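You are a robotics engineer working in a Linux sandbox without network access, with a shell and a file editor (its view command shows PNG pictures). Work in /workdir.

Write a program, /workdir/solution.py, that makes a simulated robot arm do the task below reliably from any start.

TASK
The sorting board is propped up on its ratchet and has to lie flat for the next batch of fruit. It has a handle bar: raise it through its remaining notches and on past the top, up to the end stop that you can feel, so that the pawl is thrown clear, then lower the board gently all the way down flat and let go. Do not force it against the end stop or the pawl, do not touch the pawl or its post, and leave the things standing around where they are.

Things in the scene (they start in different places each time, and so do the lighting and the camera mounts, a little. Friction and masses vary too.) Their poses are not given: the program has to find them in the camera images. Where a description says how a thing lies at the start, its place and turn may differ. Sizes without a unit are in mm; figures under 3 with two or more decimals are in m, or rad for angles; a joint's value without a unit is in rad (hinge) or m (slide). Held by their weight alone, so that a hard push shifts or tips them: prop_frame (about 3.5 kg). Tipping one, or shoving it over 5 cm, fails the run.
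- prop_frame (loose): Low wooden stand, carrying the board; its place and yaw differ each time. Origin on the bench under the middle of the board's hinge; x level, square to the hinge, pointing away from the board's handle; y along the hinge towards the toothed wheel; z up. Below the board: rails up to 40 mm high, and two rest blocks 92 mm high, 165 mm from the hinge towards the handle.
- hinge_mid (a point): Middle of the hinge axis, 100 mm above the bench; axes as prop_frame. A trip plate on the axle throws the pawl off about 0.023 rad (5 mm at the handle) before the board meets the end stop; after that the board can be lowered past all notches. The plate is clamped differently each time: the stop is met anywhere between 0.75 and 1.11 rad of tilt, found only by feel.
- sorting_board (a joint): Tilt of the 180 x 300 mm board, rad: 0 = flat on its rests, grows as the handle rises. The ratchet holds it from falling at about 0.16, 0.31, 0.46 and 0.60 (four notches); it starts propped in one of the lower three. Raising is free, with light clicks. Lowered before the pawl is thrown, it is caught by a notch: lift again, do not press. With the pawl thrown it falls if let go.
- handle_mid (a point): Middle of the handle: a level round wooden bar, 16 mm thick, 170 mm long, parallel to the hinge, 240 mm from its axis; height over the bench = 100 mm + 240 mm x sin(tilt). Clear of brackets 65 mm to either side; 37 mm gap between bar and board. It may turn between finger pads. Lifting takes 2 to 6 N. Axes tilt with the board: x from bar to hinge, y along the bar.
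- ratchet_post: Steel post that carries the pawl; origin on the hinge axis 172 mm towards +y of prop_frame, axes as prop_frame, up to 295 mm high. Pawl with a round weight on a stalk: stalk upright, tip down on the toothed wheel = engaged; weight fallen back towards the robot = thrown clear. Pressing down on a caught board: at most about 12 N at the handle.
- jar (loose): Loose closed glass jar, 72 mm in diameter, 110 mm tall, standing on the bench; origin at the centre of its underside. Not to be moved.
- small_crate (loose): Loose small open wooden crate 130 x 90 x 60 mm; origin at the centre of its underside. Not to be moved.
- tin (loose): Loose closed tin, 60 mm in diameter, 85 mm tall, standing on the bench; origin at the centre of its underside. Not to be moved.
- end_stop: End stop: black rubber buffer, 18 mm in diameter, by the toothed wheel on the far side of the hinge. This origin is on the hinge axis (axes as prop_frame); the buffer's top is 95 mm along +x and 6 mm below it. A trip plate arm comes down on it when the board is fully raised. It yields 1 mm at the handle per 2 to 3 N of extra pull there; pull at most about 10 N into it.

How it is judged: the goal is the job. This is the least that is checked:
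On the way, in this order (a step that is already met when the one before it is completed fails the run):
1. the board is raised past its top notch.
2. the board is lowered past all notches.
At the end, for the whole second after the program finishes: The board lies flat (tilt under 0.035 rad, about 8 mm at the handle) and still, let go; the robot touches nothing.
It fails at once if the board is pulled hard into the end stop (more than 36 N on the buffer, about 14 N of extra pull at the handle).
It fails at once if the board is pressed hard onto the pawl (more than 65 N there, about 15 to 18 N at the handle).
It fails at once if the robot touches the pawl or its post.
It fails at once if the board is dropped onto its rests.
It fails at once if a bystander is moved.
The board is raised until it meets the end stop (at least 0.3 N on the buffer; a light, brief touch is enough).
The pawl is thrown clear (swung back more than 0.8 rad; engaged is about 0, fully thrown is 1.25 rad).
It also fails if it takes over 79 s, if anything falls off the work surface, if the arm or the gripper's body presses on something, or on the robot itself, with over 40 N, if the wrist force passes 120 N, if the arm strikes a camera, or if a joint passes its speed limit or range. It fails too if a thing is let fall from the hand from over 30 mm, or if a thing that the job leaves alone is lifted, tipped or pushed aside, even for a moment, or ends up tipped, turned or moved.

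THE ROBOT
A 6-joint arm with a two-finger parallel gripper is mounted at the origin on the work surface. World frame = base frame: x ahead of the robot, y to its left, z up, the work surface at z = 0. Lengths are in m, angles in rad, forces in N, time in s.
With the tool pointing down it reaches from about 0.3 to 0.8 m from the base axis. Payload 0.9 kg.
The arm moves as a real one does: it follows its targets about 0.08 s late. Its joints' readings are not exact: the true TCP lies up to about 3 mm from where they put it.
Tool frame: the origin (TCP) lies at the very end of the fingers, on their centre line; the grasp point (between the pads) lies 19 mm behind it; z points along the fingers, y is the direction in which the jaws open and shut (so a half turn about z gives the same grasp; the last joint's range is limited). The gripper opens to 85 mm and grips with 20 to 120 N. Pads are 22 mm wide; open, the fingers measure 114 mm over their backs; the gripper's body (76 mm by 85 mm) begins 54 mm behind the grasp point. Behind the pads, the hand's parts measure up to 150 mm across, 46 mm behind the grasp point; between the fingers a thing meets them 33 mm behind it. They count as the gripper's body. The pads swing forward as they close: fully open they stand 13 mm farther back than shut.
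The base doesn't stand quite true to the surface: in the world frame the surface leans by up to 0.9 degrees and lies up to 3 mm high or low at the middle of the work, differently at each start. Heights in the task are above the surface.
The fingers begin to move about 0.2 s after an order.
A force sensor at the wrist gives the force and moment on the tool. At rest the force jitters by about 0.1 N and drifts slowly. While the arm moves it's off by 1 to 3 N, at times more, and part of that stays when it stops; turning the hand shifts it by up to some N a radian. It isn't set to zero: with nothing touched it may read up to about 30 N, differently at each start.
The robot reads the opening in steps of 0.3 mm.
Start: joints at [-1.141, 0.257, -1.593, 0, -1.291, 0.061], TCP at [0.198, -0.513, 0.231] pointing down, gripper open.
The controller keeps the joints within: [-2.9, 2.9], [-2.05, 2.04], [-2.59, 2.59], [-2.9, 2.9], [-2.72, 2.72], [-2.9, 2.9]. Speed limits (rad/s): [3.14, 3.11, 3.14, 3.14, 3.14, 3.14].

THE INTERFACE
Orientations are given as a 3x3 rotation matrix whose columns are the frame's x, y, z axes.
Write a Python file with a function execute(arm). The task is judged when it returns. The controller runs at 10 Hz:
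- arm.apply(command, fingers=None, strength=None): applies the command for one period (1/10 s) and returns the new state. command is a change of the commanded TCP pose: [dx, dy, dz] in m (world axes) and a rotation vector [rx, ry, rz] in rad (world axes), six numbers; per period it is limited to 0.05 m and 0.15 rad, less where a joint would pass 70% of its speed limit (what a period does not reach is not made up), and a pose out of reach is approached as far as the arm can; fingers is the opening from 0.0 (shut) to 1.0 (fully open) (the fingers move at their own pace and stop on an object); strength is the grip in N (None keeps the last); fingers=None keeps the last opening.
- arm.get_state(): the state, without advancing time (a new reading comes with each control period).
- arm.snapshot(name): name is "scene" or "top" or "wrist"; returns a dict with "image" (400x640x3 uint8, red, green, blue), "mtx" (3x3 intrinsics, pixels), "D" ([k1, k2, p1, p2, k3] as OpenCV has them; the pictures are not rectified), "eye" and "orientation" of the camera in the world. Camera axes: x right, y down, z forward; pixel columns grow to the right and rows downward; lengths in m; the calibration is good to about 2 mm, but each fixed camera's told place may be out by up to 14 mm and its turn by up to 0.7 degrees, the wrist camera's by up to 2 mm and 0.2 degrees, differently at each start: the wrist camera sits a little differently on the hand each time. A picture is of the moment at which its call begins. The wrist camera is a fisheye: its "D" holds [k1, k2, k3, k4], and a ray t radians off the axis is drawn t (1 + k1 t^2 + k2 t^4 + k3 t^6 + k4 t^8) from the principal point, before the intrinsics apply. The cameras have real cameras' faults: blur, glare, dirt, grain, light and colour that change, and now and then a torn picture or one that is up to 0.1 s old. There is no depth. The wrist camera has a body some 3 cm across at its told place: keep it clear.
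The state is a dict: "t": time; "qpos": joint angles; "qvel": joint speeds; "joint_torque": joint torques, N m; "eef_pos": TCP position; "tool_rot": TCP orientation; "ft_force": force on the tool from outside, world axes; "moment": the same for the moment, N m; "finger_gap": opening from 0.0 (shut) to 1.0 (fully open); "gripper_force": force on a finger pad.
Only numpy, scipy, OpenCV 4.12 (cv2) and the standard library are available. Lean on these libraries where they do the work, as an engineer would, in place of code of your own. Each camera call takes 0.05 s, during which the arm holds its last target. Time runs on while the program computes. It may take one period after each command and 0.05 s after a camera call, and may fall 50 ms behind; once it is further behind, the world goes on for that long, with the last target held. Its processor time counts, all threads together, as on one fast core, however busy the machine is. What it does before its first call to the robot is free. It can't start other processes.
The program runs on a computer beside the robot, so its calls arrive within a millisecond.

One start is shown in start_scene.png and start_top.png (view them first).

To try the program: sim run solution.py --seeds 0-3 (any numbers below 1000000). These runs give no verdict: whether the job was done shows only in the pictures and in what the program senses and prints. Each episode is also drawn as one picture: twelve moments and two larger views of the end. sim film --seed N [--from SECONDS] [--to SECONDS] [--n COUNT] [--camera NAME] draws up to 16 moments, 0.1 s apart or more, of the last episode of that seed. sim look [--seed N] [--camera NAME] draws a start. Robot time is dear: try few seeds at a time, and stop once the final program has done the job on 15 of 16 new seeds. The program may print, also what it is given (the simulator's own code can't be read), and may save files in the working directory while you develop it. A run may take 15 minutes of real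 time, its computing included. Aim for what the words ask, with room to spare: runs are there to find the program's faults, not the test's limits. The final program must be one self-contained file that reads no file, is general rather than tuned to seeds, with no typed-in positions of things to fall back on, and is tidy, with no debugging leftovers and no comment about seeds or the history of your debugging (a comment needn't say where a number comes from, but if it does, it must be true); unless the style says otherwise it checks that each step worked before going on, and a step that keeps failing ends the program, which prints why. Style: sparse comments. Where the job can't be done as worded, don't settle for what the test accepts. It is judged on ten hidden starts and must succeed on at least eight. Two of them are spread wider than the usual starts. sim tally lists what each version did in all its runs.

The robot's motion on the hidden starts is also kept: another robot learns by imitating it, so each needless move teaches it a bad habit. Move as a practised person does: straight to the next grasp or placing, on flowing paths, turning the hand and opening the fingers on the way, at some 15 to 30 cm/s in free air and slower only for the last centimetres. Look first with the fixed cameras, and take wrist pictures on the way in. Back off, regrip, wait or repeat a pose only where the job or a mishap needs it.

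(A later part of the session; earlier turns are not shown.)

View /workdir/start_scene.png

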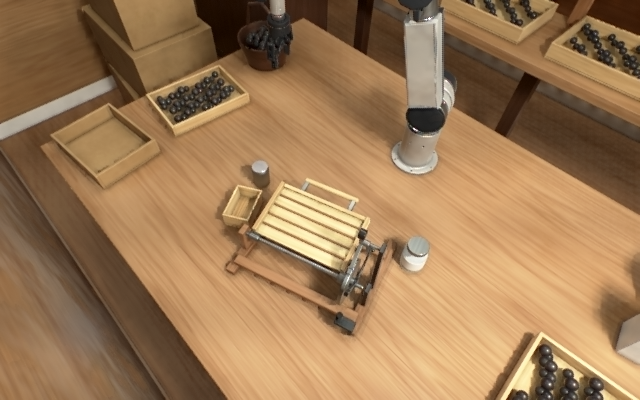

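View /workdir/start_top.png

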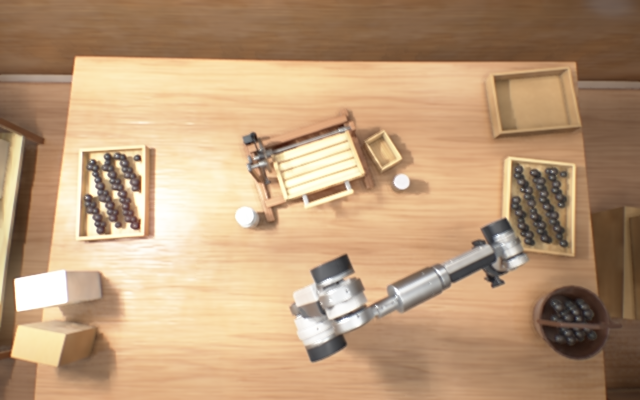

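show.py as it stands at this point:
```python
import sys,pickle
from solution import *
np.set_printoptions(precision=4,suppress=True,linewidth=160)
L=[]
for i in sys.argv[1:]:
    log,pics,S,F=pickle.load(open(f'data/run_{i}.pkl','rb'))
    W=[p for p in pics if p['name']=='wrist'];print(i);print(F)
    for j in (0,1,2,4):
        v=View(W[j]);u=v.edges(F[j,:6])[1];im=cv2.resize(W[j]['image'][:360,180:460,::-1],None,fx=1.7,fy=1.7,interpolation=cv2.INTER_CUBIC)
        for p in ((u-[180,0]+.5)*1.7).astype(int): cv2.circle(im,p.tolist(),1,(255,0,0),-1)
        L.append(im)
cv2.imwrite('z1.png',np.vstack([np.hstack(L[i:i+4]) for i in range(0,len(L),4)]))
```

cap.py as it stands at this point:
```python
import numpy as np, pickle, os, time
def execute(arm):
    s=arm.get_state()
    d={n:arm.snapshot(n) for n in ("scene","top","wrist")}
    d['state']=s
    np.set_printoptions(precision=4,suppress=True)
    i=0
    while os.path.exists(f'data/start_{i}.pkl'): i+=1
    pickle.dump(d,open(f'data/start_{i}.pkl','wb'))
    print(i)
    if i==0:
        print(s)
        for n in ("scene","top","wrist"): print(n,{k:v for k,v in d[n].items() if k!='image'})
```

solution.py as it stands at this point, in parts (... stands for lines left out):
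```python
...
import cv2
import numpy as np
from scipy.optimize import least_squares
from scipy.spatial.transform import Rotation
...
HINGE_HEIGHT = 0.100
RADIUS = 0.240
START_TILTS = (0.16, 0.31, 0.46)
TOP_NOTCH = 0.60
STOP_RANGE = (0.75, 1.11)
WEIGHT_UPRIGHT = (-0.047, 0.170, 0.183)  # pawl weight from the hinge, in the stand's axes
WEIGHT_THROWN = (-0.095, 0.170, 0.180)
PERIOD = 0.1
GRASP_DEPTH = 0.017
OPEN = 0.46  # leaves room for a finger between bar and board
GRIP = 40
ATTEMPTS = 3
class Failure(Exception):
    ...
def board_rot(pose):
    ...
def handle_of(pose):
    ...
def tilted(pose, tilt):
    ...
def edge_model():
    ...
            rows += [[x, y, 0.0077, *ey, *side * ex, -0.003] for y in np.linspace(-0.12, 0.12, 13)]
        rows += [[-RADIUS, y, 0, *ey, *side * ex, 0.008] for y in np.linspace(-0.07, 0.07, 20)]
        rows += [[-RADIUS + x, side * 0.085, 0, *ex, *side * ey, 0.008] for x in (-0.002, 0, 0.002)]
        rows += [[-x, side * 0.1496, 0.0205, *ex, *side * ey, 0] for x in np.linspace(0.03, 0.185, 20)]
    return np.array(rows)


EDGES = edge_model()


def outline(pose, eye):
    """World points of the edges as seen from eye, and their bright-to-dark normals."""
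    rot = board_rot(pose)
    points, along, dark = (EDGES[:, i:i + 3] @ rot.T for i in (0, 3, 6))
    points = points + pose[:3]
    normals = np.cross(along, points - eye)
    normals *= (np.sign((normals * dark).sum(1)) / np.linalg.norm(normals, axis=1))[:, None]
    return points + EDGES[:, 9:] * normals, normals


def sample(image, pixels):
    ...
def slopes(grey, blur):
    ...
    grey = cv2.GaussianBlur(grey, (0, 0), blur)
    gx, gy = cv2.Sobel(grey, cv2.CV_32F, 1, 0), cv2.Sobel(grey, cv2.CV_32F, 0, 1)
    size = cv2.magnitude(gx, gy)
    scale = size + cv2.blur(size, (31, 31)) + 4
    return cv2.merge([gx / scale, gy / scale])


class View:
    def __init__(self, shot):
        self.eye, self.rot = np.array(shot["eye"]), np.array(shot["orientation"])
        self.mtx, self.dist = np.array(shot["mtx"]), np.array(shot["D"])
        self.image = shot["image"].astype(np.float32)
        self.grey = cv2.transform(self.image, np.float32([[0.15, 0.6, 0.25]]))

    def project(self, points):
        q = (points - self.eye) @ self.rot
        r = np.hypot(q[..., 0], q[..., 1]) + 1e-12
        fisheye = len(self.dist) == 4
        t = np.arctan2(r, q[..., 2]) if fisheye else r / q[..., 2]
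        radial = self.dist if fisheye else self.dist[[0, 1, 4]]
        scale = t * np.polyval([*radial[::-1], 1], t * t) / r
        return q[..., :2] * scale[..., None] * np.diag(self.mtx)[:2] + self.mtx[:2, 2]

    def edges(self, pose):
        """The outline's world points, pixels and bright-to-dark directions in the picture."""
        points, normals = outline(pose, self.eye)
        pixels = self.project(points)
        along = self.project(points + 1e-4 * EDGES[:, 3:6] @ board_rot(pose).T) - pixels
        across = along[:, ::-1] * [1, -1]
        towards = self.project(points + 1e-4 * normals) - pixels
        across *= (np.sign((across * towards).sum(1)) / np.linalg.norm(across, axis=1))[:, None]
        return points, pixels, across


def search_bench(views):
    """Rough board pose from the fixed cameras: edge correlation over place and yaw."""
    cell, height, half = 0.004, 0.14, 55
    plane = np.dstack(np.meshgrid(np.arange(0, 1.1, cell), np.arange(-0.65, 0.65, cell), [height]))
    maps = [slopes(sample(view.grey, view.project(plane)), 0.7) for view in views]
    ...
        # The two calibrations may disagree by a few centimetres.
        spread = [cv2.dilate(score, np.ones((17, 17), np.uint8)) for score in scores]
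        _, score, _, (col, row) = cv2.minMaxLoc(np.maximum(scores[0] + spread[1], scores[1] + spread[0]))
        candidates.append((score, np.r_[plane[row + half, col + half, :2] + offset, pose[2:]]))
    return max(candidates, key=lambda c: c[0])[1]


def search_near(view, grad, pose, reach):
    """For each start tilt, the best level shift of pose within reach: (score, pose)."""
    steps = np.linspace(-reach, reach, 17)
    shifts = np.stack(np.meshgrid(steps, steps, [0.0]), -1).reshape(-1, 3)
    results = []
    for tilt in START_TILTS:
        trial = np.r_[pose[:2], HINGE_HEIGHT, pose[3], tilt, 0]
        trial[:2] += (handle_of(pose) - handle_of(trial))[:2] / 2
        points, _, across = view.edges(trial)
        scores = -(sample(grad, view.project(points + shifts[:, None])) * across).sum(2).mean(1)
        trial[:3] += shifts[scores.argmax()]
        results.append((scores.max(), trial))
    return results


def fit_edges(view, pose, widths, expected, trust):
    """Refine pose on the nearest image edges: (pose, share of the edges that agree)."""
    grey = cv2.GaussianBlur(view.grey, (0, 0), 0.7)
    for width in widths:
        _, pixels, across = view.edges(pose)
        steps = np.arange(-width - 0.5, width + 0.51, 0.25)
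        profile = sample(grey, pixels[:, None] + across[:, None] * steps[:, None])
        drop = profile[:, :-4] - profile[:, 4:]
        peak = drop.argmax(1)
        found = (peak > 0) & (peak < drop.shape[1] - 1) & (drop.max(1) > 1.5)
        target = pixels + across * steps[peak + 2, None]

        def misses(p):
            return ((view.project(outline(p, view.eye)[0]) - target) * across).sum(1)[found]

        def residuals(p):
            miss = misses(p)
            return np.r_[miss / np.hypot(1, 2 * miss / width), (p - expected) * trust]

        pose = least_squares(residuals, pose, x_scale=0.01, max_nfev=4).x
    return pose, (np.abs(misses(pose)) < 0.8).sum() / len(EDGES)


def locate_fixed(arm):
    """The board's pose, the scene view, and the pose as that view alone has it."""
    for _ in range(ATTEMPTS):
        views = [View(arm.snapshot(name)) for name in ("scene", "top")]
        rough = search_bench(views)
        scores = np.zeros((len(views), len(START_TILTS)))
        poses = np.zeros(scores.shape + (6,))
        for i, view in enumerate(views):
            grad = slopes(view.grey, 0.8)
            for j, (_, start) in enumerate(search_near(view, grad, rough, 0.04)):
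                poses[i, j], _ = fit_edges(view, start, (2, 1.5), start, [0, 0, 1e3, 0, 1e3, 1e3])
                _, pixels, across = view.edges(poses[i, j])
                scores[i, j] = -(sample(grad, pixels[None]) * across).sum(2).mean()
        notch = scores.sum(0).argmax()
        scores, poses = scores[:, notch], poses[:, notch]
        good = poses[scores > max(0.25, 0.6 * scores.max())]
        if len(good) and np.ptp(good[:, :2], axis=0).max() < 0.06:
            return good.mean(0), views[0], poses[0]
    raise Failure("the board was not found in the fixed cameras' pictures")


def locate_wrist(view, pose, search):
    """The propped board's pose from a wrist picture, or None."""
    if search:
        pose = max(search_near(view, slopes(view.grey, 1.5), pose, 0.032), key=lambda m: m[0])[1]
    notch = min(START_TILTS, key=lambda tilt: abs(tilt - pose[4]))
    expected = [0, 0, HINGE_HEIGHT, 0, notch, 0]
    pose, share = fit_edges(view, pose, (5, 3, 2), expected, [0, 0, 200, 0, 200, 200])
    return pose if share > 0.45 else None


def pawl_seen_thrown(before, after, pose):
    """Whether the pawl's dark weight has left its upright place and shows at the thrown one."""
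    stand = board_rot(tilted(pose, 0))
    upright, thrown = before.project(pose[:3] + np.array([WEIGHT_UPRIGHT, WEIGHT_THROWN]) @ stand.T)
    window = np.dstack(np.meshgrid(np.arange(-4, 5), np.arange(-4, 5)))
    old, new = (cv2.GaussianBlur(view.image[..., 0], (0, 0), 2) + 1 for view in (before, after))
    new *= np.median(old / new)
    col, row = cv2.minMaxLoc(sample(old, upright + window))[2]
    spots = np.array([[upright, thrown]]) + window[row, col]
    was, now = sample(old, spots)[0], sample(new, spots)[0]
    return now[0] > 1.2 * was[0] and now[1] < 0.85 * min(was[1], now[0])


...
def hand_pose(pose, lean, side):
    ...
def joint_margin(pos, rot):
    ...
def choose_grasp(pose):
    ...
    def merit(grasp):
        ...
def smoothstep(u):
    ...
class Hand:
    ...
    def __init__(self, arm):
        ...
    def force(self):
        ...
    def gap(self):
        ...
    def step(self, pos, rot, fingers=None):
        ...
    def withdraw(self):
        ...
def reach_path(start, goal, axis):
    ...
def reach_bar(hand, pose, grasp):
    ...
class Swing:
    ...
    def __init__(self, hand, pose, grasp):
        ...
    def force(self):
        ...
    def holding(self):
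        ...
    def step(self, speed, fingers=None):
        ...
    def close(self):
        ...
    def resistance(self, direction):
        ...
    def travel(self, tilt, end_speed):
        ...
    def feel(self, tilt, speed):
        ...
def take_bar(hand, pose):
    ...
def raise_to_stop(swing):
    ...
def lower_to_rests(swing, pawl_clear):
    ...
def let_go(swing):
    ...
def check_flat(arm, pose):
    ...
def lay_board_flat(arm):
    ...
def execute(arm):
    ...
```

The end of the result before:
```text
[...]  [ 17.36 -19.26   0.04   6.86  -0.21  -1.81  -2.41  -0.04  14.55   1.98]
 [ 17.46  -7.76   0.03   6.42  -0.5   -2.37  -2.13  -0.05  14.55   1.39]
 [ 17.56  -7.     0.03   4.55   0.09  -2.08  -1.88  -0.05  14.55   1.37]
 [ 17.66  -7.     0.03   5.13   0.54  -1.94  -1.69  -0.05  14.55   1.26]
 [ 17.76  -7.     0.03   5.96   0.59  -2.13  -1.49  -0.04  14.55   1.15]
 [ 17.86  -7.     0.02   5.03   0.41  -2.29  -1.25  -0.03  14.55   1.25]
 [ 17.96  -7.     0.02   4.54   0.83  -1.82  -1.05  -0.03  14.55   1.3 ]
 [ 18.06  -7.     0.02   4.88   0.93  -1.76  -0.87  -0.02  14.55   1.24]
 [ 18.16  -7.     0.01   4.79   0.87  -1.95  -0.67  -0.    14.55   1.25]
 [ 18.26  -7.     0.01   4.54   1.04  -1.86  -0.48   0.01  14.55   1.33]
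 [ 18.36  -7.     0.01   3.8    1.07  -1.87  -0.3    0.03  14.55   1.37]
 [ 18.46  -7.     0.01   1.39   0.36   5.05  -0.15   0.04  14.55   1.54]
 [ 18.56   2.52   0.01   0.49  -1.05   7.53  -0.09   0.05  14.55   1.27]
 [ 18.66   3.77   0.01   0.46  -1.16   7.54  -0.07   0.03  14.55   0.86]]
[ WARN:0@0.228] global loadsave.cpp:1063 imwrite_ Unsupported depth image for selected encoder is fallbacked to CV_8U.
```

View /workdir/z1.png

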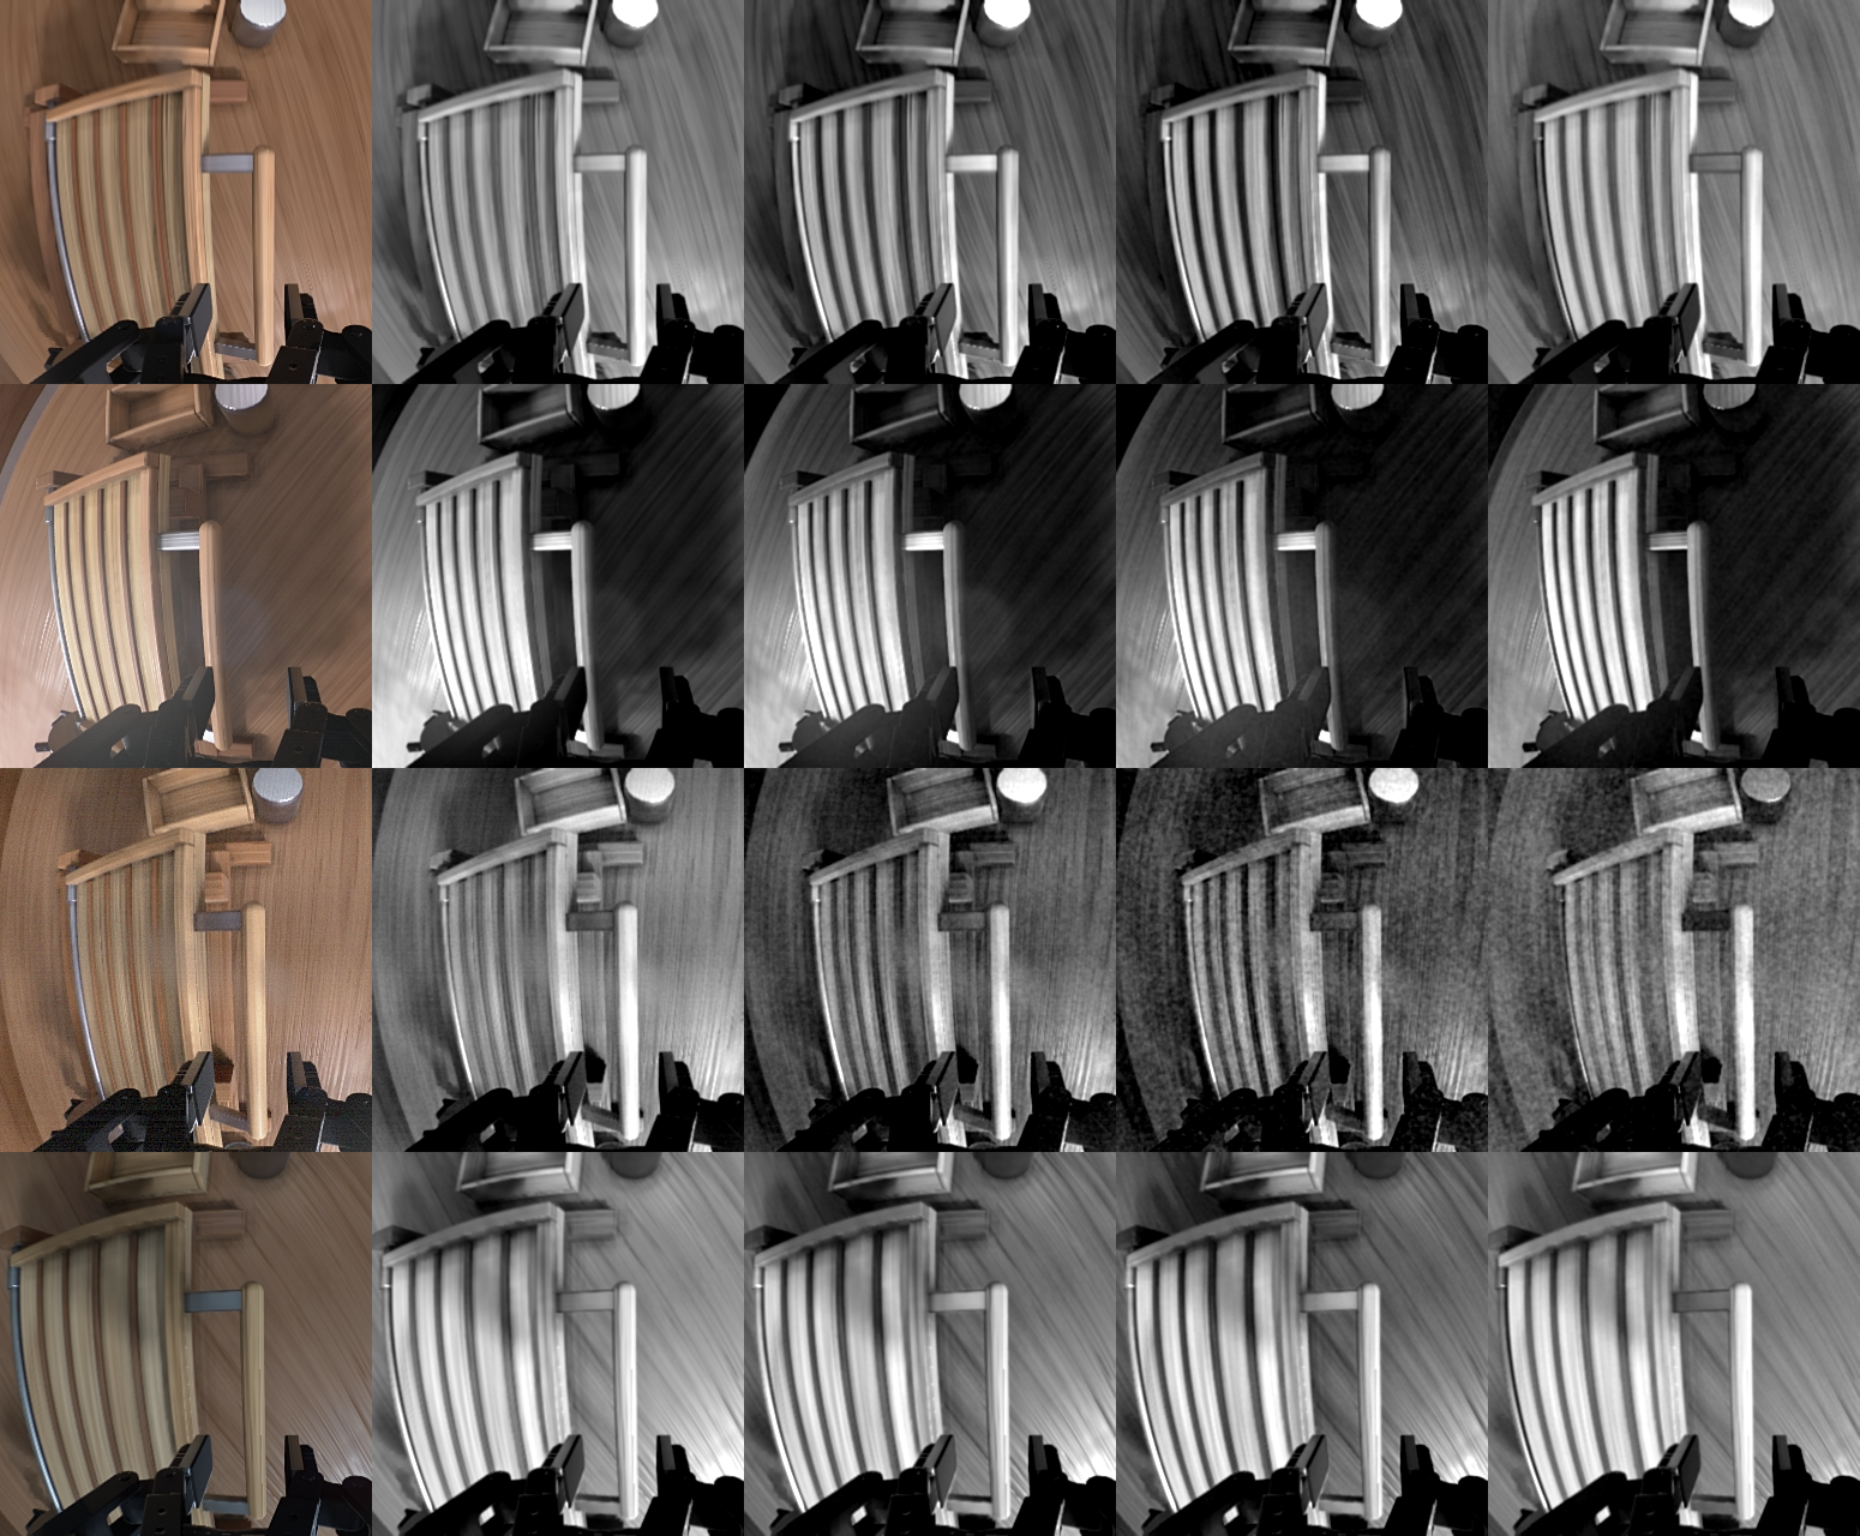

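```bash
cd /workdir; python3 - <<'E'
s=open('solution.py').read()
def rep(a,b):
    global s
    assert s.count(a)==1,a
    s=s.replace(a,b)
def between(a,b,new):
    global s
    i=s.index(a);j=s.index(b,i);s=s[:i]+new+s[j:]
rep('''EDGES = edge_model()
''','''EDGES = edge_model()
LENGTHWISE = EDGES[:, 4] == 1
BAR = LENGTHWISE & (EDGES[:, 9] > 0)
SLATS = LENGTHWISE & ~BAR
''')
between('class View:','    def project','''class View:
    def __init__(self, shot):
        self.eye, self.rot = np.array(shot["eye"]), np.array(shot["orientation"])
        self.mtx, self.dist = np.array(shot["mtx"]), np.array(shot["D"])
        self.wrist = len(self.dist) == 4
        self.image = shot["image"].astype(np.float32)
        # Close up, pale wood stands out from grain and steel better by its colour.
        mix = (-0.45, 1.5, -0.7) if self.wrist else (0.15, 0.6, 0.25)
        self.grey = cv2.transform(self.image, np.float32([mix]))

''')
between('        fisheye = len','        scale = t','''        t = np.arctan2(r, q[..., 2]) if self.wrist else r / q[..., 2]
        radial = self.dist if self.wrist else self.dist[[0, 1, 4]]
''')
rep('''        return points, pixels, across
''','''        return points, pixels, across

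    def visible(self, pixels):
        """In the wrist picture the fingers hide the lower part, all but the bar between them."""
        if not self.wrist:
            return np.ones(len(pixels), bool)
        return (pixels[:, 1] > 0) & (pixels[:, 1] < self.mtx[1, 2] + np.where(BAR, 95, 45))
''')
between('def search_near','def fit_edges','''def at_notches(pose):
    """The pose at each start tilt, with the middle of the board kept in place."""
    for tilt in START_TILTS:
        trial = np.r_[pose[:2], HINGE_HEIGHT, pose[3], tilt, 0]
        trial[:2] += (handle_of(pose) - handle_of(trial))[:2] / 2
        yield trial


def best_shift(view, grad, pose, offsets, groups):
    """Try a grid of shifts in the stand's axes; each group of edges has one vote: (score, pose)."""
    shifts = np.stack(np.meshgrid(*offsets), -1).reshape(-1, 3) @ board_rot(tilted(pose, 0)).T
    points, pixels, across = view.edges(pose)
    votes = np.array(groups) & view.visible(pixels)
    weights = (votes / np.maximum(5, votes.sum(1, keepdims=True))).mean(0)
    used = votes.any(0)
    if not used.any():
        return 0.0, pose
    slope = sample(grad, view.project(points[used] + shifts[:, None]))
    scores = -(slope * across[used]).sum(2) @ weights[used]
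    return scores.max(), pose + np.r_[shifts[scores.argmax()], 0, 0, 0]


''')
rep("(pose, share of the edges that agree)","(pose, least share of bar or slat edges that agree)")
rep("        found = (peak > 0)","        visible = view.visible(pixels)\n        found = visible & (peak > 0)")
rep("    return pose, (np.abs(misses(pose)) < 0.8).sum() / len(EDGES)","""    agree = found.copy()
    agree[found] = np.abs(misses(pose)) < 1.2
    return pose, min(agree[group].sum() / max(20, visible[group].sum()) for group in (BAR, SLATS))""")
between("            for j, (_, start) in","        notch = scores","""            for j, trial in enumerate(at_notches(rough)):
                _, start = best_shift(view, grad, trial, (steps, steps, [0]), [LENGTHWISE, BAR | ~LENGTHWISE])
                poses[i, j], _ = fit_edges(view, start, (2, 1.5), start, [0, 0, 1e3, 0, 1e3, 1e3])
                scores[i, j], _ = best_shift(view, grad, poses[i, j], ([0], [0], [0]), [LENGTHWISE, BAR | ~LENGTHWISE])
""".replace("[LENGTHWISE, BAR | ~LENGTHWISE]","groups"))
rep('''has it."""
    for _''','''has it."""
    steps, groups = np.linspace(-0.04, 0.04, 21), (SLATS, ~SLATS)
    for _''')
between("def locate_wrist","def pawl_seen",'''def locate_wrist(view, pose, search):
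    """The propped board's pose from a wrist picture, or None."""
    if search:
        grad = slopes(view.grey, 1.3)
        steps, heights = np.linspace(-0.033, 0.033, 45), np.linspace(-0.009, 0.009, 7)
        _, pose = best_shift(view, grad, pose, ([0], steps, [0]), [~LENGTHWISE])
        _, pose = max((best_shift(view, grad, trial, (steps, [0], heights), (BAR, SLATS))
                       for trial in at_notches(pose)), key=lambda match: match[0])
        _, pose = best_shift(view, grad, pose, ([0], steps, [0]), [~LENGTHWISE])
    notch = min(START_TILTS, key=lambda tilt: abs(tilt - pose[4]))
    expected = [0, 0, HINGE_HEIGHT, 0, notch, 0]
    pose, share = fit_edges(view, pose, (5, 3, 2), expected, [0, 0, 200, 0, 300, 200])
    return pose if share > 0.5 else None


''')
open('solution.py','w').write(s)
E
cat > t4.py <<'E'
import sys,pickle,time
import solution as so
from solution import *
np.set_printoptions(precision=4,suppress=True,linewidth=160);cv2.setNumThreads(1)
class A:
    def __init__(s,p): s.p=p
    def snapshot(s,n): return [p for p in s.p if p['name']==n][0]
fe=so.fit_edges;last=[]
def f(*a):
    r=fe(*a);last[:]=r;return r
so.fit_edges=f
rng=np.random.default_rng(0)
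for i in sys.argv[1:]:
    log,pics=pickle.load(open(f'data/run_{i}.pkl','rb'))[:2]
    p0=locate_fixed(A(pics))[0];kc=min([k for k,s in enumerate(log) if s['fingers']!=OPEN]+[999])
    W=[p for p in pics if p['name']=='wrist' and p['k']<kc][:7];R=[];T=[]
    for w in W:
        t=time.process_time();locate_wrist(View(w),p0,True);T.append(time.process_time()-t);R.append([*last[0],last[1]])
    R=np.array(R);m=np.median(R[:,:6],0);h=handle_of(m)
    bad=rej=0
    for w in W:
        for k in range(6):
            q=m+rng.uniform(-1,1,6)*[.025,.025,0,.025,0,0];q[2]=.1
            r=locate_wrist(View(w),q,True)
            if r is None: rej+=1
            elif np.linalg.norm(handle_of(r)-h)>.008: bad+=1
    print(i,m,'fixed err',((handle_of(p0)-h)*1e3).round(),round(p0[3]-m[3],3),'t',round(max(T),3),'rej',rej,'bad',bad,'of',6*len(W))
    print('    share',R[:,6].round(2),'dev mm',np.array([np.linalg.norm(handle_of(r[:6])-h)*1e3 for r in R]).round(1),'yaw',(R[:,3]-m[3]).round(3))
E
OMP_NUM_THREADS=1 python3 t4.py 0 1 2 3 4 5
```

```text
0 [ 0.6609 -0.025   0.0927  0.0974  0.31    0.0028] fixed err [ 3. 13.  7.] 0.017 t 0.048 rej 0 bad 0 of 36
    share [0.82 0.8  0.9  0.97 0.94 0.94] dev mm [2.6 0.4 0.2 0.5 0.1 0.4] yaw [ 0.001  0.001  0.    -0.001 -0.002 -0.   ]
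1 [ 0.6613 -0.0249  0.0927  0.0968  0.3109  0.0049] fixed err [ 3. 13.  7.] 0.018 t 0.045 rej 6 bad 0 of 42
    share [1.   0.62 0.6  0.55 0.53 0.56 0.55] dev mm [3.8 2.5 4.2 0.3 0.1 0.4 0.5] yaw [-0.    -0.002 -0.004  0.001  0.001  0.     0.   ]
2 [ 0.6371 -0.0922  0.0966 -0.3192  0.4601 -0.001 ] fixed err [ 7. -6.  3.] 0.007 t 0.042 rej 39 bad 1 of 42
    share [0.43 0.5  0.5  0.44 0.45 0.48 0.3 ] dev mm [ 3.3  3.7  3.3 27.5  2.   2.2  1.7] yaw [-0.001 -0.004 -0.003  0.014  0.003  0.004  0.   ]
3 [ 0.6584  0.0406  0.0897  0.622   0.3125 -0.0021] fixed err [ 1. 10. 10.] 0.011 t 0.04 rej 36 bad 0 of 42
    share [0.42 0.38 0.35 0.45 0.42 0.31 0.52] dev mm [8.4 2.6 1.  0.8 1.5 1.4 0.5] yaw [ 0.004  0.003  0.    -0.002 -0.002 -0.003  0.   ]
4 [ 0.7145  0.0227  0.0939  0.0635  0.3861 -0.0001] fixed err [ 3.  6. 22.] 0.014 t 0.042 rej 9 bad 27 of 36
    share [0.41 0.59 0.55 0.47 0.61 0.62] dev mm [17.2 25.2 21.3 17.8 19.5 20.2] yaw [ 0.001  0.002  0.01  -0.001 -0.007 -0.009]
5 [ 0.6076 -0.0253  0.0974 -0.5877  0.1608  0.0022] fixed err [-6.  4.  3.] 0.015 t 0.041 rej 30 bad 0 of 30
    share [0.5 0.5 0.5 0.5 0.5] dev mm [2.2 0.5 0.5 0.7 0.5] yaw [ 0.005  0.     0.    -0.001 -0.002]
```

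```bash
cd /workdir; cat > show.py <<'E'
exec(open('t4.py').read().split('rng=')[0])
L=[]
for i in sys.argv[1:]:
    log,pics=pickle.load(open(f'data/run_{i}.pkl','rb'))[:2];p0=locate_fixed(A(pics))[0]
    W=[p for p in pics if p['name']=='wrist']
    for j in (1,3,4):
        v=View(W[j]);locate_wrist(v,p0,True);print(i,j,*last);u=v.edges(last[0])[1];u=u[v.visible(u)]
        g=cv2.GaussianBlur(v.grey,(0,0),.7)[:310,100:410];a,b=np.percentile(g,[8,99]);g=np.dstack([np.clip((g-a)/(b-a)*255,0,255).astype(np.uint8)]*3)
        im=cv2.resize(g,None,fx=2,fy=2,interpolation=cv2.INTER_CUBIC)
        for p in ((u-[100,0]+.5)*2).astype(int): cv2.circle(im,p.tolist(),1,(0,0,255),-1)
        L.append(im)
cv2.imwrite('z1.png',np.vstack([np.hstack(L[i:i+3]) for i in range(0,len(L),3)]))
E
python3 show.py 2 3 4
```

View /workdir/z1.png

```text
2 1 [ 0.6371 -0.0945  0.0932 -0.3227  0.4602 -0.0004] 0.5
2 3 [ 0.644  -0.0944  0.1032 -0.305   0.3108  0.0005] 0.43820224719101125
2 4 [ 0.6353 -0.0915  0.0966 -0.3162  0.4603 -0.0014] 0.45
3 1 [ 0.6596  0.041   0.0878  0.6252  0.3117 -0.0021] 0.375
3 3 [ 0.6582  0.0404  0.0901  0.6199  0.3134 -0.0027] 0.45
3 4 [ 0.6579  0.0404  0.0906  0.6199  0.314  -0.0023] 0.425
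4 1 [ 0.7254  0.0226  0.086   0.0659  0.3119 -0.0002] 0.5851063829787234
4 3 [ 0.7205  0.0199  0.0931  0.0622  0.3121 -0.0007] 0.47474747474747475
4 4 [ 0.7069  0.023   0.097   0.0564  0.4607 -0.0001] 0.6052631578947368
```

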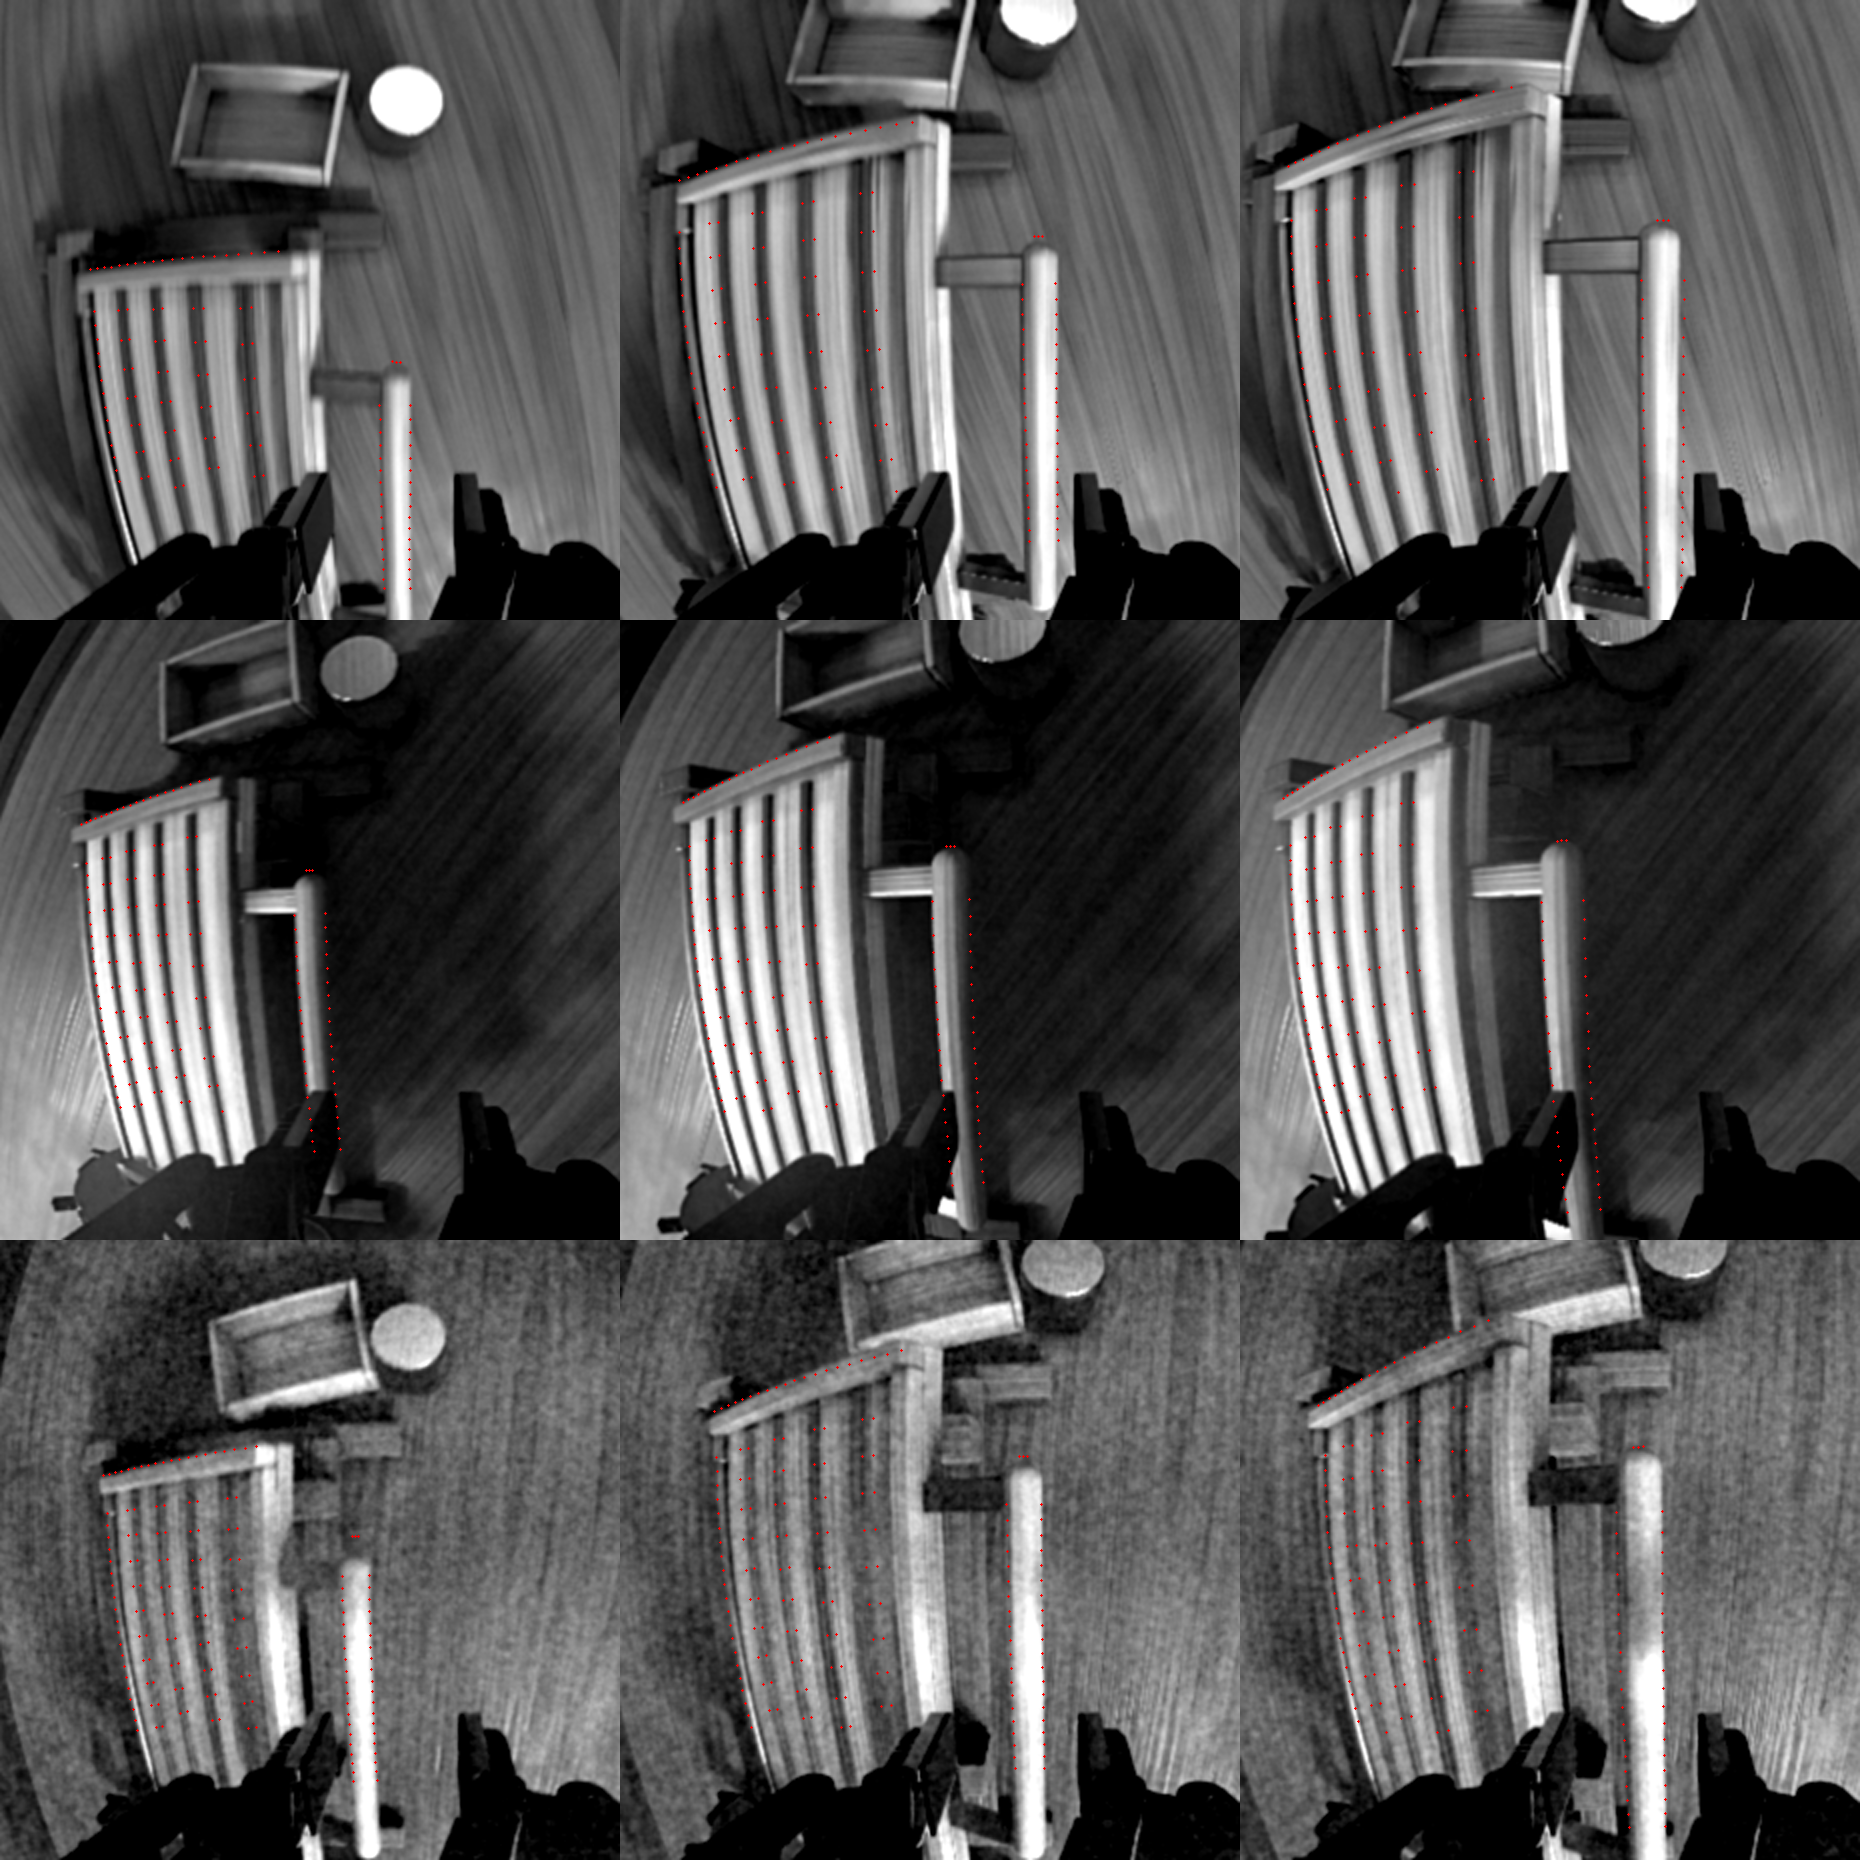

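```bash
cd /workdir; cat > t5.py <<'E'
import pickle,time,sys,glob
src=open('solution.py').read().replace("        notch = scores.sum(0)","        print(scores[0],scores[1],scores.sum(0).argmax(),np.diff(np.sort(scores.sum(0)))[-1].round(2),end=' ')\n        notch = scores.sum(0)")
exec(src);np.set_printoptions(precision=2,suppress=True);cv2.setNumThreads(1)
class A:
    def __init__(s,d): s.d=d
    def snapshot(s,n): return s.d[n]
for i in range(len(glob.glob('data/start*'))):
    t=time.process_time();p=locate_fixed(A(pickle.load(open(f'data/start_{i}.pkl','rb'))));print(i,p[0][[0,1,3]],round(time.process_time()-t,2))
E
OMP_NUM_THREADS=1 python3 t5.py
```

```text
[0.31 0.26 0.47] [0.22 0.33 0.59] 2 0.47 0 [ 0.66 -0.04  0.06] 0.78
[0.63 0.31 0.21] [0.59 0.57 0.32] 0 0.35 1 [ 0.69 -0.04  0.17] 0.72
[0.33 0.6  0.46] [0.41 0.6  0.42] 1 0.32 2 [ 0.66 -0.01  0.11] 0.71
[0.56 0.34 0.19] [0.59 0.46 0.32] 0 0.35 3 [ 0.71 -0.11  0.16] 0.73
[0.31 0.39 0.52] [0.35 0.58 0.5 ] 2 0.05 4 [ 0.62 -0.01 -0.21] 0.75
[0.66 0.39 0.31] [0.58 0.52 0.27] 0 0.34 5 [0.65 0.16 0.36] 0.76
[0.39 0.29 0.33] [0.24 0.4  0.49] 2 0.14 6 [0.71 0.03 0.08] 0.73
[0.48 0.53 0.47] [0.6  0.43 0.36] 0 0.12 7 [ 0.6  -0.02 -0.57] 0.72
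[0.25 0.36 0.47] [0.23 0.38 0.56] 2 0.28 8 [ 0.64 -0.1  -0.31] 0.71
[0.36 0.64 0.35] [0.33 0.52 0.47] 1 0.35 9 [0.66 0.05 0.63] 0.7
[0.28 0.5  0.57] [0.4  0.62 0.5 ] 1 0.04 10 [ 0.65  0.03 -0.19] 0.76
[0.55 0.47 0.41] [0.52 0.45 0.31] 0 0.14 11 [ 0.67 -0.06 -0.22] 0.75
[0.43 0.6  0.3 ] [0.31 0.55 0.41] 1 0.42 12 [0.63 0.16 0.1 ] 0.78
[0.66 0.33 0.25] [0.57 0.49 0.23] 0 0.41 13 [0.68 0.16 0.38] 0.72
[0.38 0.6  0.37] [0.35 0.57 0.39] 1 0.41 14 [0.7  0.08 0.37] 0.72
[0.48 0.55 0.41] [0.33 0.57 0.46] 1 0.25 15 [ 0.67  0.15 -0.08] 0.82
```

```bash
cd /workdir; cat > t6.py <<'E'
import pickle,time,sys,glob
from solution import *
np.set_printoptions(precision=2,suppress=True,linewidth=200);cv2.setNumThreads(1)
GT=[2,0,1,0,1,0,2,0,2,1,1,0,1,0,1,1]
ALL=np.ones(len(EDGES),bool);TIP=~LENGTHWISE&(EDGES[:,9]>0);RIM=~LENGTHWISE&~TIP
steps=np.linspace(-.04,.04,27)
out={}
for i in range(16):
    d=pickle.load(open(f'data/start_{i}.pkl','rb'));V=[View(d[n]) for n in('scene','top')];rough=search_bench(V)
    for gn,groups in dict(all=[ALL],two=(SLATS,~SLATS),three=(SLATS,ALL,BAR|TIP)).items():
        R=np.zeros((4,2,3))
        for a,v in enumerate(V):
            g=slopes(v.grey,.7)
            for j,tr in enumerate(at_notches(rough)):
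                _,st=best_shift(v,g,tr,(steps,steps,[0]),groups)
                p,sh=fit_edges(v,st,(2,1.5),st,[0,0,1e3,0,1e3,1e3])
                sc=lambda G:best_shift(v,g,p,([0],[0],[0]),G)[0]
                R[:,a,j]=sc([ALL]),sc([SLATS]),sc((SLATS,ALL,TIP,BAR)),fit_edges(v,p,(2,1.5,1.5),st,[0,0,1e3,0,0,1e3])[0][4]
        for k,n in enumerate(('all','slats','tip')):
            s=R[k].sum(0);out.setdefault((gn,n),[]).append(s[GT[i]]-np.delete(s,GT[i]).max())
        if gn=='all': print(i,GT[i],R[0,0],R[0,1],'free tilt',R[3,0],R[3,1])
for k,v in out.items(): print(k,np.array(v),min(v).round(2))
E
OMP_NUM_THREADS=1 python3 t6.py
```

```text
0 2 [0.32 0.33 0.51] [0.16 0.29 0.58] free tilt [0.16 0.4  0.53] [0.15 0.49 0.49]
1 0 [0.62 0.32 0.21] [0.58 0.54 0.26] free tilt [0.14 0.15 0.33] [0.23 0.23 0.27]
2 1 [0.38 0.6  0.47] [0.38 0.59 0.38] free tilt [0.31 0.31 0.31] [0.32 0.32 0.32]
3 0 [0.57 0.35 0.22] [0.58 0.42 0.29] free tilt [0.16 0.16 0.42] [0.18 0.18 0.46]
4 1 [0.31 0.44 0.54] [0.33 0.57 0.47] free tilt [0.12 0.38 0.46] [0.35 0.35 0.35]
5 0 [0.66 0.4  0.26] [0.56 0.49 0.21] free tilt [0.17 0.17 0.43] [0.2  0.21 0.24]
6 2 [0.39 0.33 0.37] [0.18 0.34 0.46] free tilt [0.15 0.34 0.58] [0.15 0.34 0.48]
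7 0 [0.5  0.54 0.48] [0.59 0.43 0.34] free tilt [0.18 0.28 0.39] [0.14 0.15 0.49]
8 2 [0.3  0.39 0.49] [0.17 0.33 0.54] free tilt [0.17 0.48 0.49] [0.32 0.32 0.48]
9 1 [0.34 0.64 0.38] [0.29 0.51 0.42] free tilt [0.29 0.3  0.3 ] [0.36 0.37 0.38]
10 1 [0.35 0.52 0.58] [0.34 0.61 0.47] free tilt [0.32 0.33 0.45] [0.35 0.35 0.35]
11 0 [0.55 0.47 0.43] [0.5  0.42 0.29] free tilt [0.15 0.22 0.44] [0.2  0.2  0.47]
12 1 [0.45 0.6  0.33] [0.25 0.55 0.36] free tilt [0.27 0.28 0.28] [0.07 0.34 0.34]
13 0 [0.65 0.35 0.21] [0.56 0.48 0.19] free tilt [0.17 0.17 0.46] [0.17 0.17 0.22]
14 1 [0.42 0.6  0.4 ] [0.33 0.55 0.33] free tilt [0.29 0.29 0.29] [0.34 0.34 0.35]
15 1 [0.51 0.56 0.44] [0.24 0.56 0.43] free tilt [0.24 0.27 0.34] [0.35 0.35 0.35]
('all', 'all') [ 0.47  0.35  0.35  0.38 -0.    0.33  0.15  0.13  0.3   0.35  0.08  0.17  0.45  0.38  0.41  0.25] -0.0
('all', 'slats') [0.26 0.23 0.17 0.44 0.14 0.26 0.23 0.09 0.37 0.29 0.14 0.21 0.36 0.27 0.17 0.23] 0.09
('all', 'tip') [ 0.59  0.53  0.52  0.51 -0.08  0.46  0.04  0.24  0.29  0.45  0.18  0.21  0.44  0.57  0.5   0.35] -0.08
('two', 'all') [0.49 0.35 0.36 0.38 0.   0.33 0.15 0.13 0.3  0.35 0.08 0.17 0.45 0.42 0.42 0.25] 0.0
('two', 'slats') [0.5  0.23 0.17 0.44 0.14 0.26 0.23 0.09 0.37 0.29 0.14 0.21 0.36 0.34 0.43 0.24] 0.09
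('two', 'tip') [ 0.41  0.53  0.47  0.51 -0.08  0.46  0.04  0.24  0.29  0.45  0.18  0.21  0.44  0.59  0.49  0.29] -0.08
('three', 'all') [ 0.52  0.43  0.36  0.38 -0.    0.33  0.18  0.12  0.32  0.35  0.08  0.17  0.45  0.66  0.42  0.2 ] -0.0
('three', 'slats') [0.49 0.57 0.22 0.44 0.15 0.26 0.29 0.18 0.38 0.28 0.14 0.21 0.37 1.05 0.43 0.24] 0.14
('three', 'tip') [ 0.51  0.47  0.48  0.51 -0.09  0.46  0.12  0.17  0.3   0.45  0.18  0.21  0.44  0.53  0.47  0.29] -0.09
```

```bash
cd /workdir; python3 - <<'E'
s=open('solution.py').read()
def rep(a,b):
    global s
    assert s.count(a)==1,a
    s=s.replace(a,b)
rep('''SLATS = LENGTHWISE & ~BAR
''','''SLATS = LENGTHWISE & ~BAR
TIPS = ~LENGTHWISE & (EDGES[:, 9] > 0)
RIMS = ~LENGTHWISE & ~TIPS
''')
rep('''    points = points + pose[:3]
''','''    points = points + pose[:3]
    # Seen from outside, a rim ends at its lower edge.
    points[RIMS & (((eye - points) * dark).sum(1) > 0)] -= 0.0285 * rot[:, 2]
''')
open('solution.py','w').write(s)
E
sim run cap.py --seeds 16-31 >/dev/null; OMP_NUM_THREADS=1 python3 t6.py | tail -9;
sed -i 's/range(16)/range(16,32)/; s/^GT=.*/GT=[0]*32/' t6.py;  OMP_NUM_THREADS=1 python3 t6.py | head -16
```

```text
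('all', 'all') [ 0.48  0.35  0.38  0.44 -0.01  0.33  0.19  0.13  0.32  0.35  0.13  0.17  0.4   0.39  0.37  0.27] -0.01
('all', 'slats') [0.25 0.22 0.17 0.41 0.14 0.25 0.16 0.09 0.33 0.29 0.14 0.19 0.37 0.27 0.17 0.23] 0.09
('all', 'tip') [ 0.76  0.54  0.55  0.58 -0.02  0.47  0.15  0.31  0.4   0.45  0.24  0.25  0.4   0.57  0.54  0.37] -0.02
('two', 'all') [ 0.49  0.35  0.39  0.42 -0.01  0.33  0.19  0.13  0.32  0.35  0.13  0.17  0.39  0.43  0.41  0.27] -0.01
('two', 'slats') [0.5  0.22 0.17 0.43 0.14 0.25 0.23 0.09 0.36 0.29 0.14 0.19 0.36 0.34 0.43 0.24] 0.09
('two', 'tip') [ 0.53  0.54  0.49  0.54 -0.02  0.47  0.15  0.31  0.4   0.45  0.24  0.25  0.41  0.59  0.53  0.29] -0.02
('three', 'all') [ 0.54  0.49  0.39  0.42 -0.01  0.33  0.22  0.12  0.32  0.35  0.13  0.16  0.39  0.67  0.42  0.26] -0.01
('three', 'slats') [0.48 0.74 0.23 0.42 0.14 0.25 0.29 0.17 0.36 0.28 0.14 0.19 0.37 1.03 0.43 0.24] 0.14
('three', 'tip') [ 0.5   0.39  0.5   0.54 -0.03  0.47  0.16  0.22  0.41  0.45  0.22  0.26  0.4   0.55  0.47  0.28] -0.03
16 0 [0.52 0.4  0.22] [0.6  0.5  0.27] free tilt [0.19 0.19 0.47] [0.18 0.17 0.47]
17 0 [0.53 0.38 0.21] [0.58 0.47 0.24] free tilt [0.18 0.18 0.44] [0.17 0.17 0.42]
18 0 [0.52 0.54 0.47] [0.29 0.52 0.37] free tilt [0.2  0.24 0.41] [0.12 0.33 0.33]
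19 0 [0.38 0.57 0.62] [0.16 0.3  0.52] free tilt [0.25 0.4  0.39] [0.23 0.48 0.48]
20 0 [0.35 0.56 0.57] [0.4  0.61 0.36] free tilt [0.33 0.33 0.32] [0.31 0.31 0.31]
21 0 [0.4  0.57 0.55] [0.4  0.6  0.35] free tilt [0.3  0.31 0.32] [0.31 0.31 0.49]
22 0 [0.37 0.6  0.54] [0.35 0.58 0.35] free tilt [0.32 0.32 0.33] [0.32 0.32 0.33]
23 0 [0.36 0.53 0.51] [0.37 0.6  0.36] free tilt [0.13 0.32 0.38] [0.33 0.33 0.52]
24 0 [0.56 0.33 0.21] [0.52 0.53 0.21] free tilt [0.16 0.16 0.38] [0.24 0.24 0.27]
25 0 [0.37 0.6  0.52] [0.31 0.59 0.39] free tilt [0.3  0.3  0.31] [0.33 0.33 0.34]
26 0 [0.27 0.52 0.63] [0.17 0.27 0.56] free tilt [0.21 0.42 0.42] [0.21 0.34 0.5 ]
27 0 [0.32 0.34 0.45] [0.17 0.3  0.57] free tilt [0.12 0.45 0.49] [0.22 0.32 0.47]
28 0 [0.35 0.55 0.63] [0.15 0.29 0.58] free tilt [0.42 0.44 0.44] [0.23 0.24 0.49]
29 0 [0.59 0.47 0.31] [0.6  0.51 0.22] free tilt [0.17 0.21 0.49] [0.21 0.21 0.21]
30 0 [0.53 0.56 0.5 ] [0.55 0.36 0.37] free tilt [0.17 0.18 0.36] [0.16 0.17 0.49]
31 0 [0.4  0.6  0.55] [0.37 0.59 0.29] free tilt [0.32 0.32 0.32] [0.3  0.3  0.51]
```

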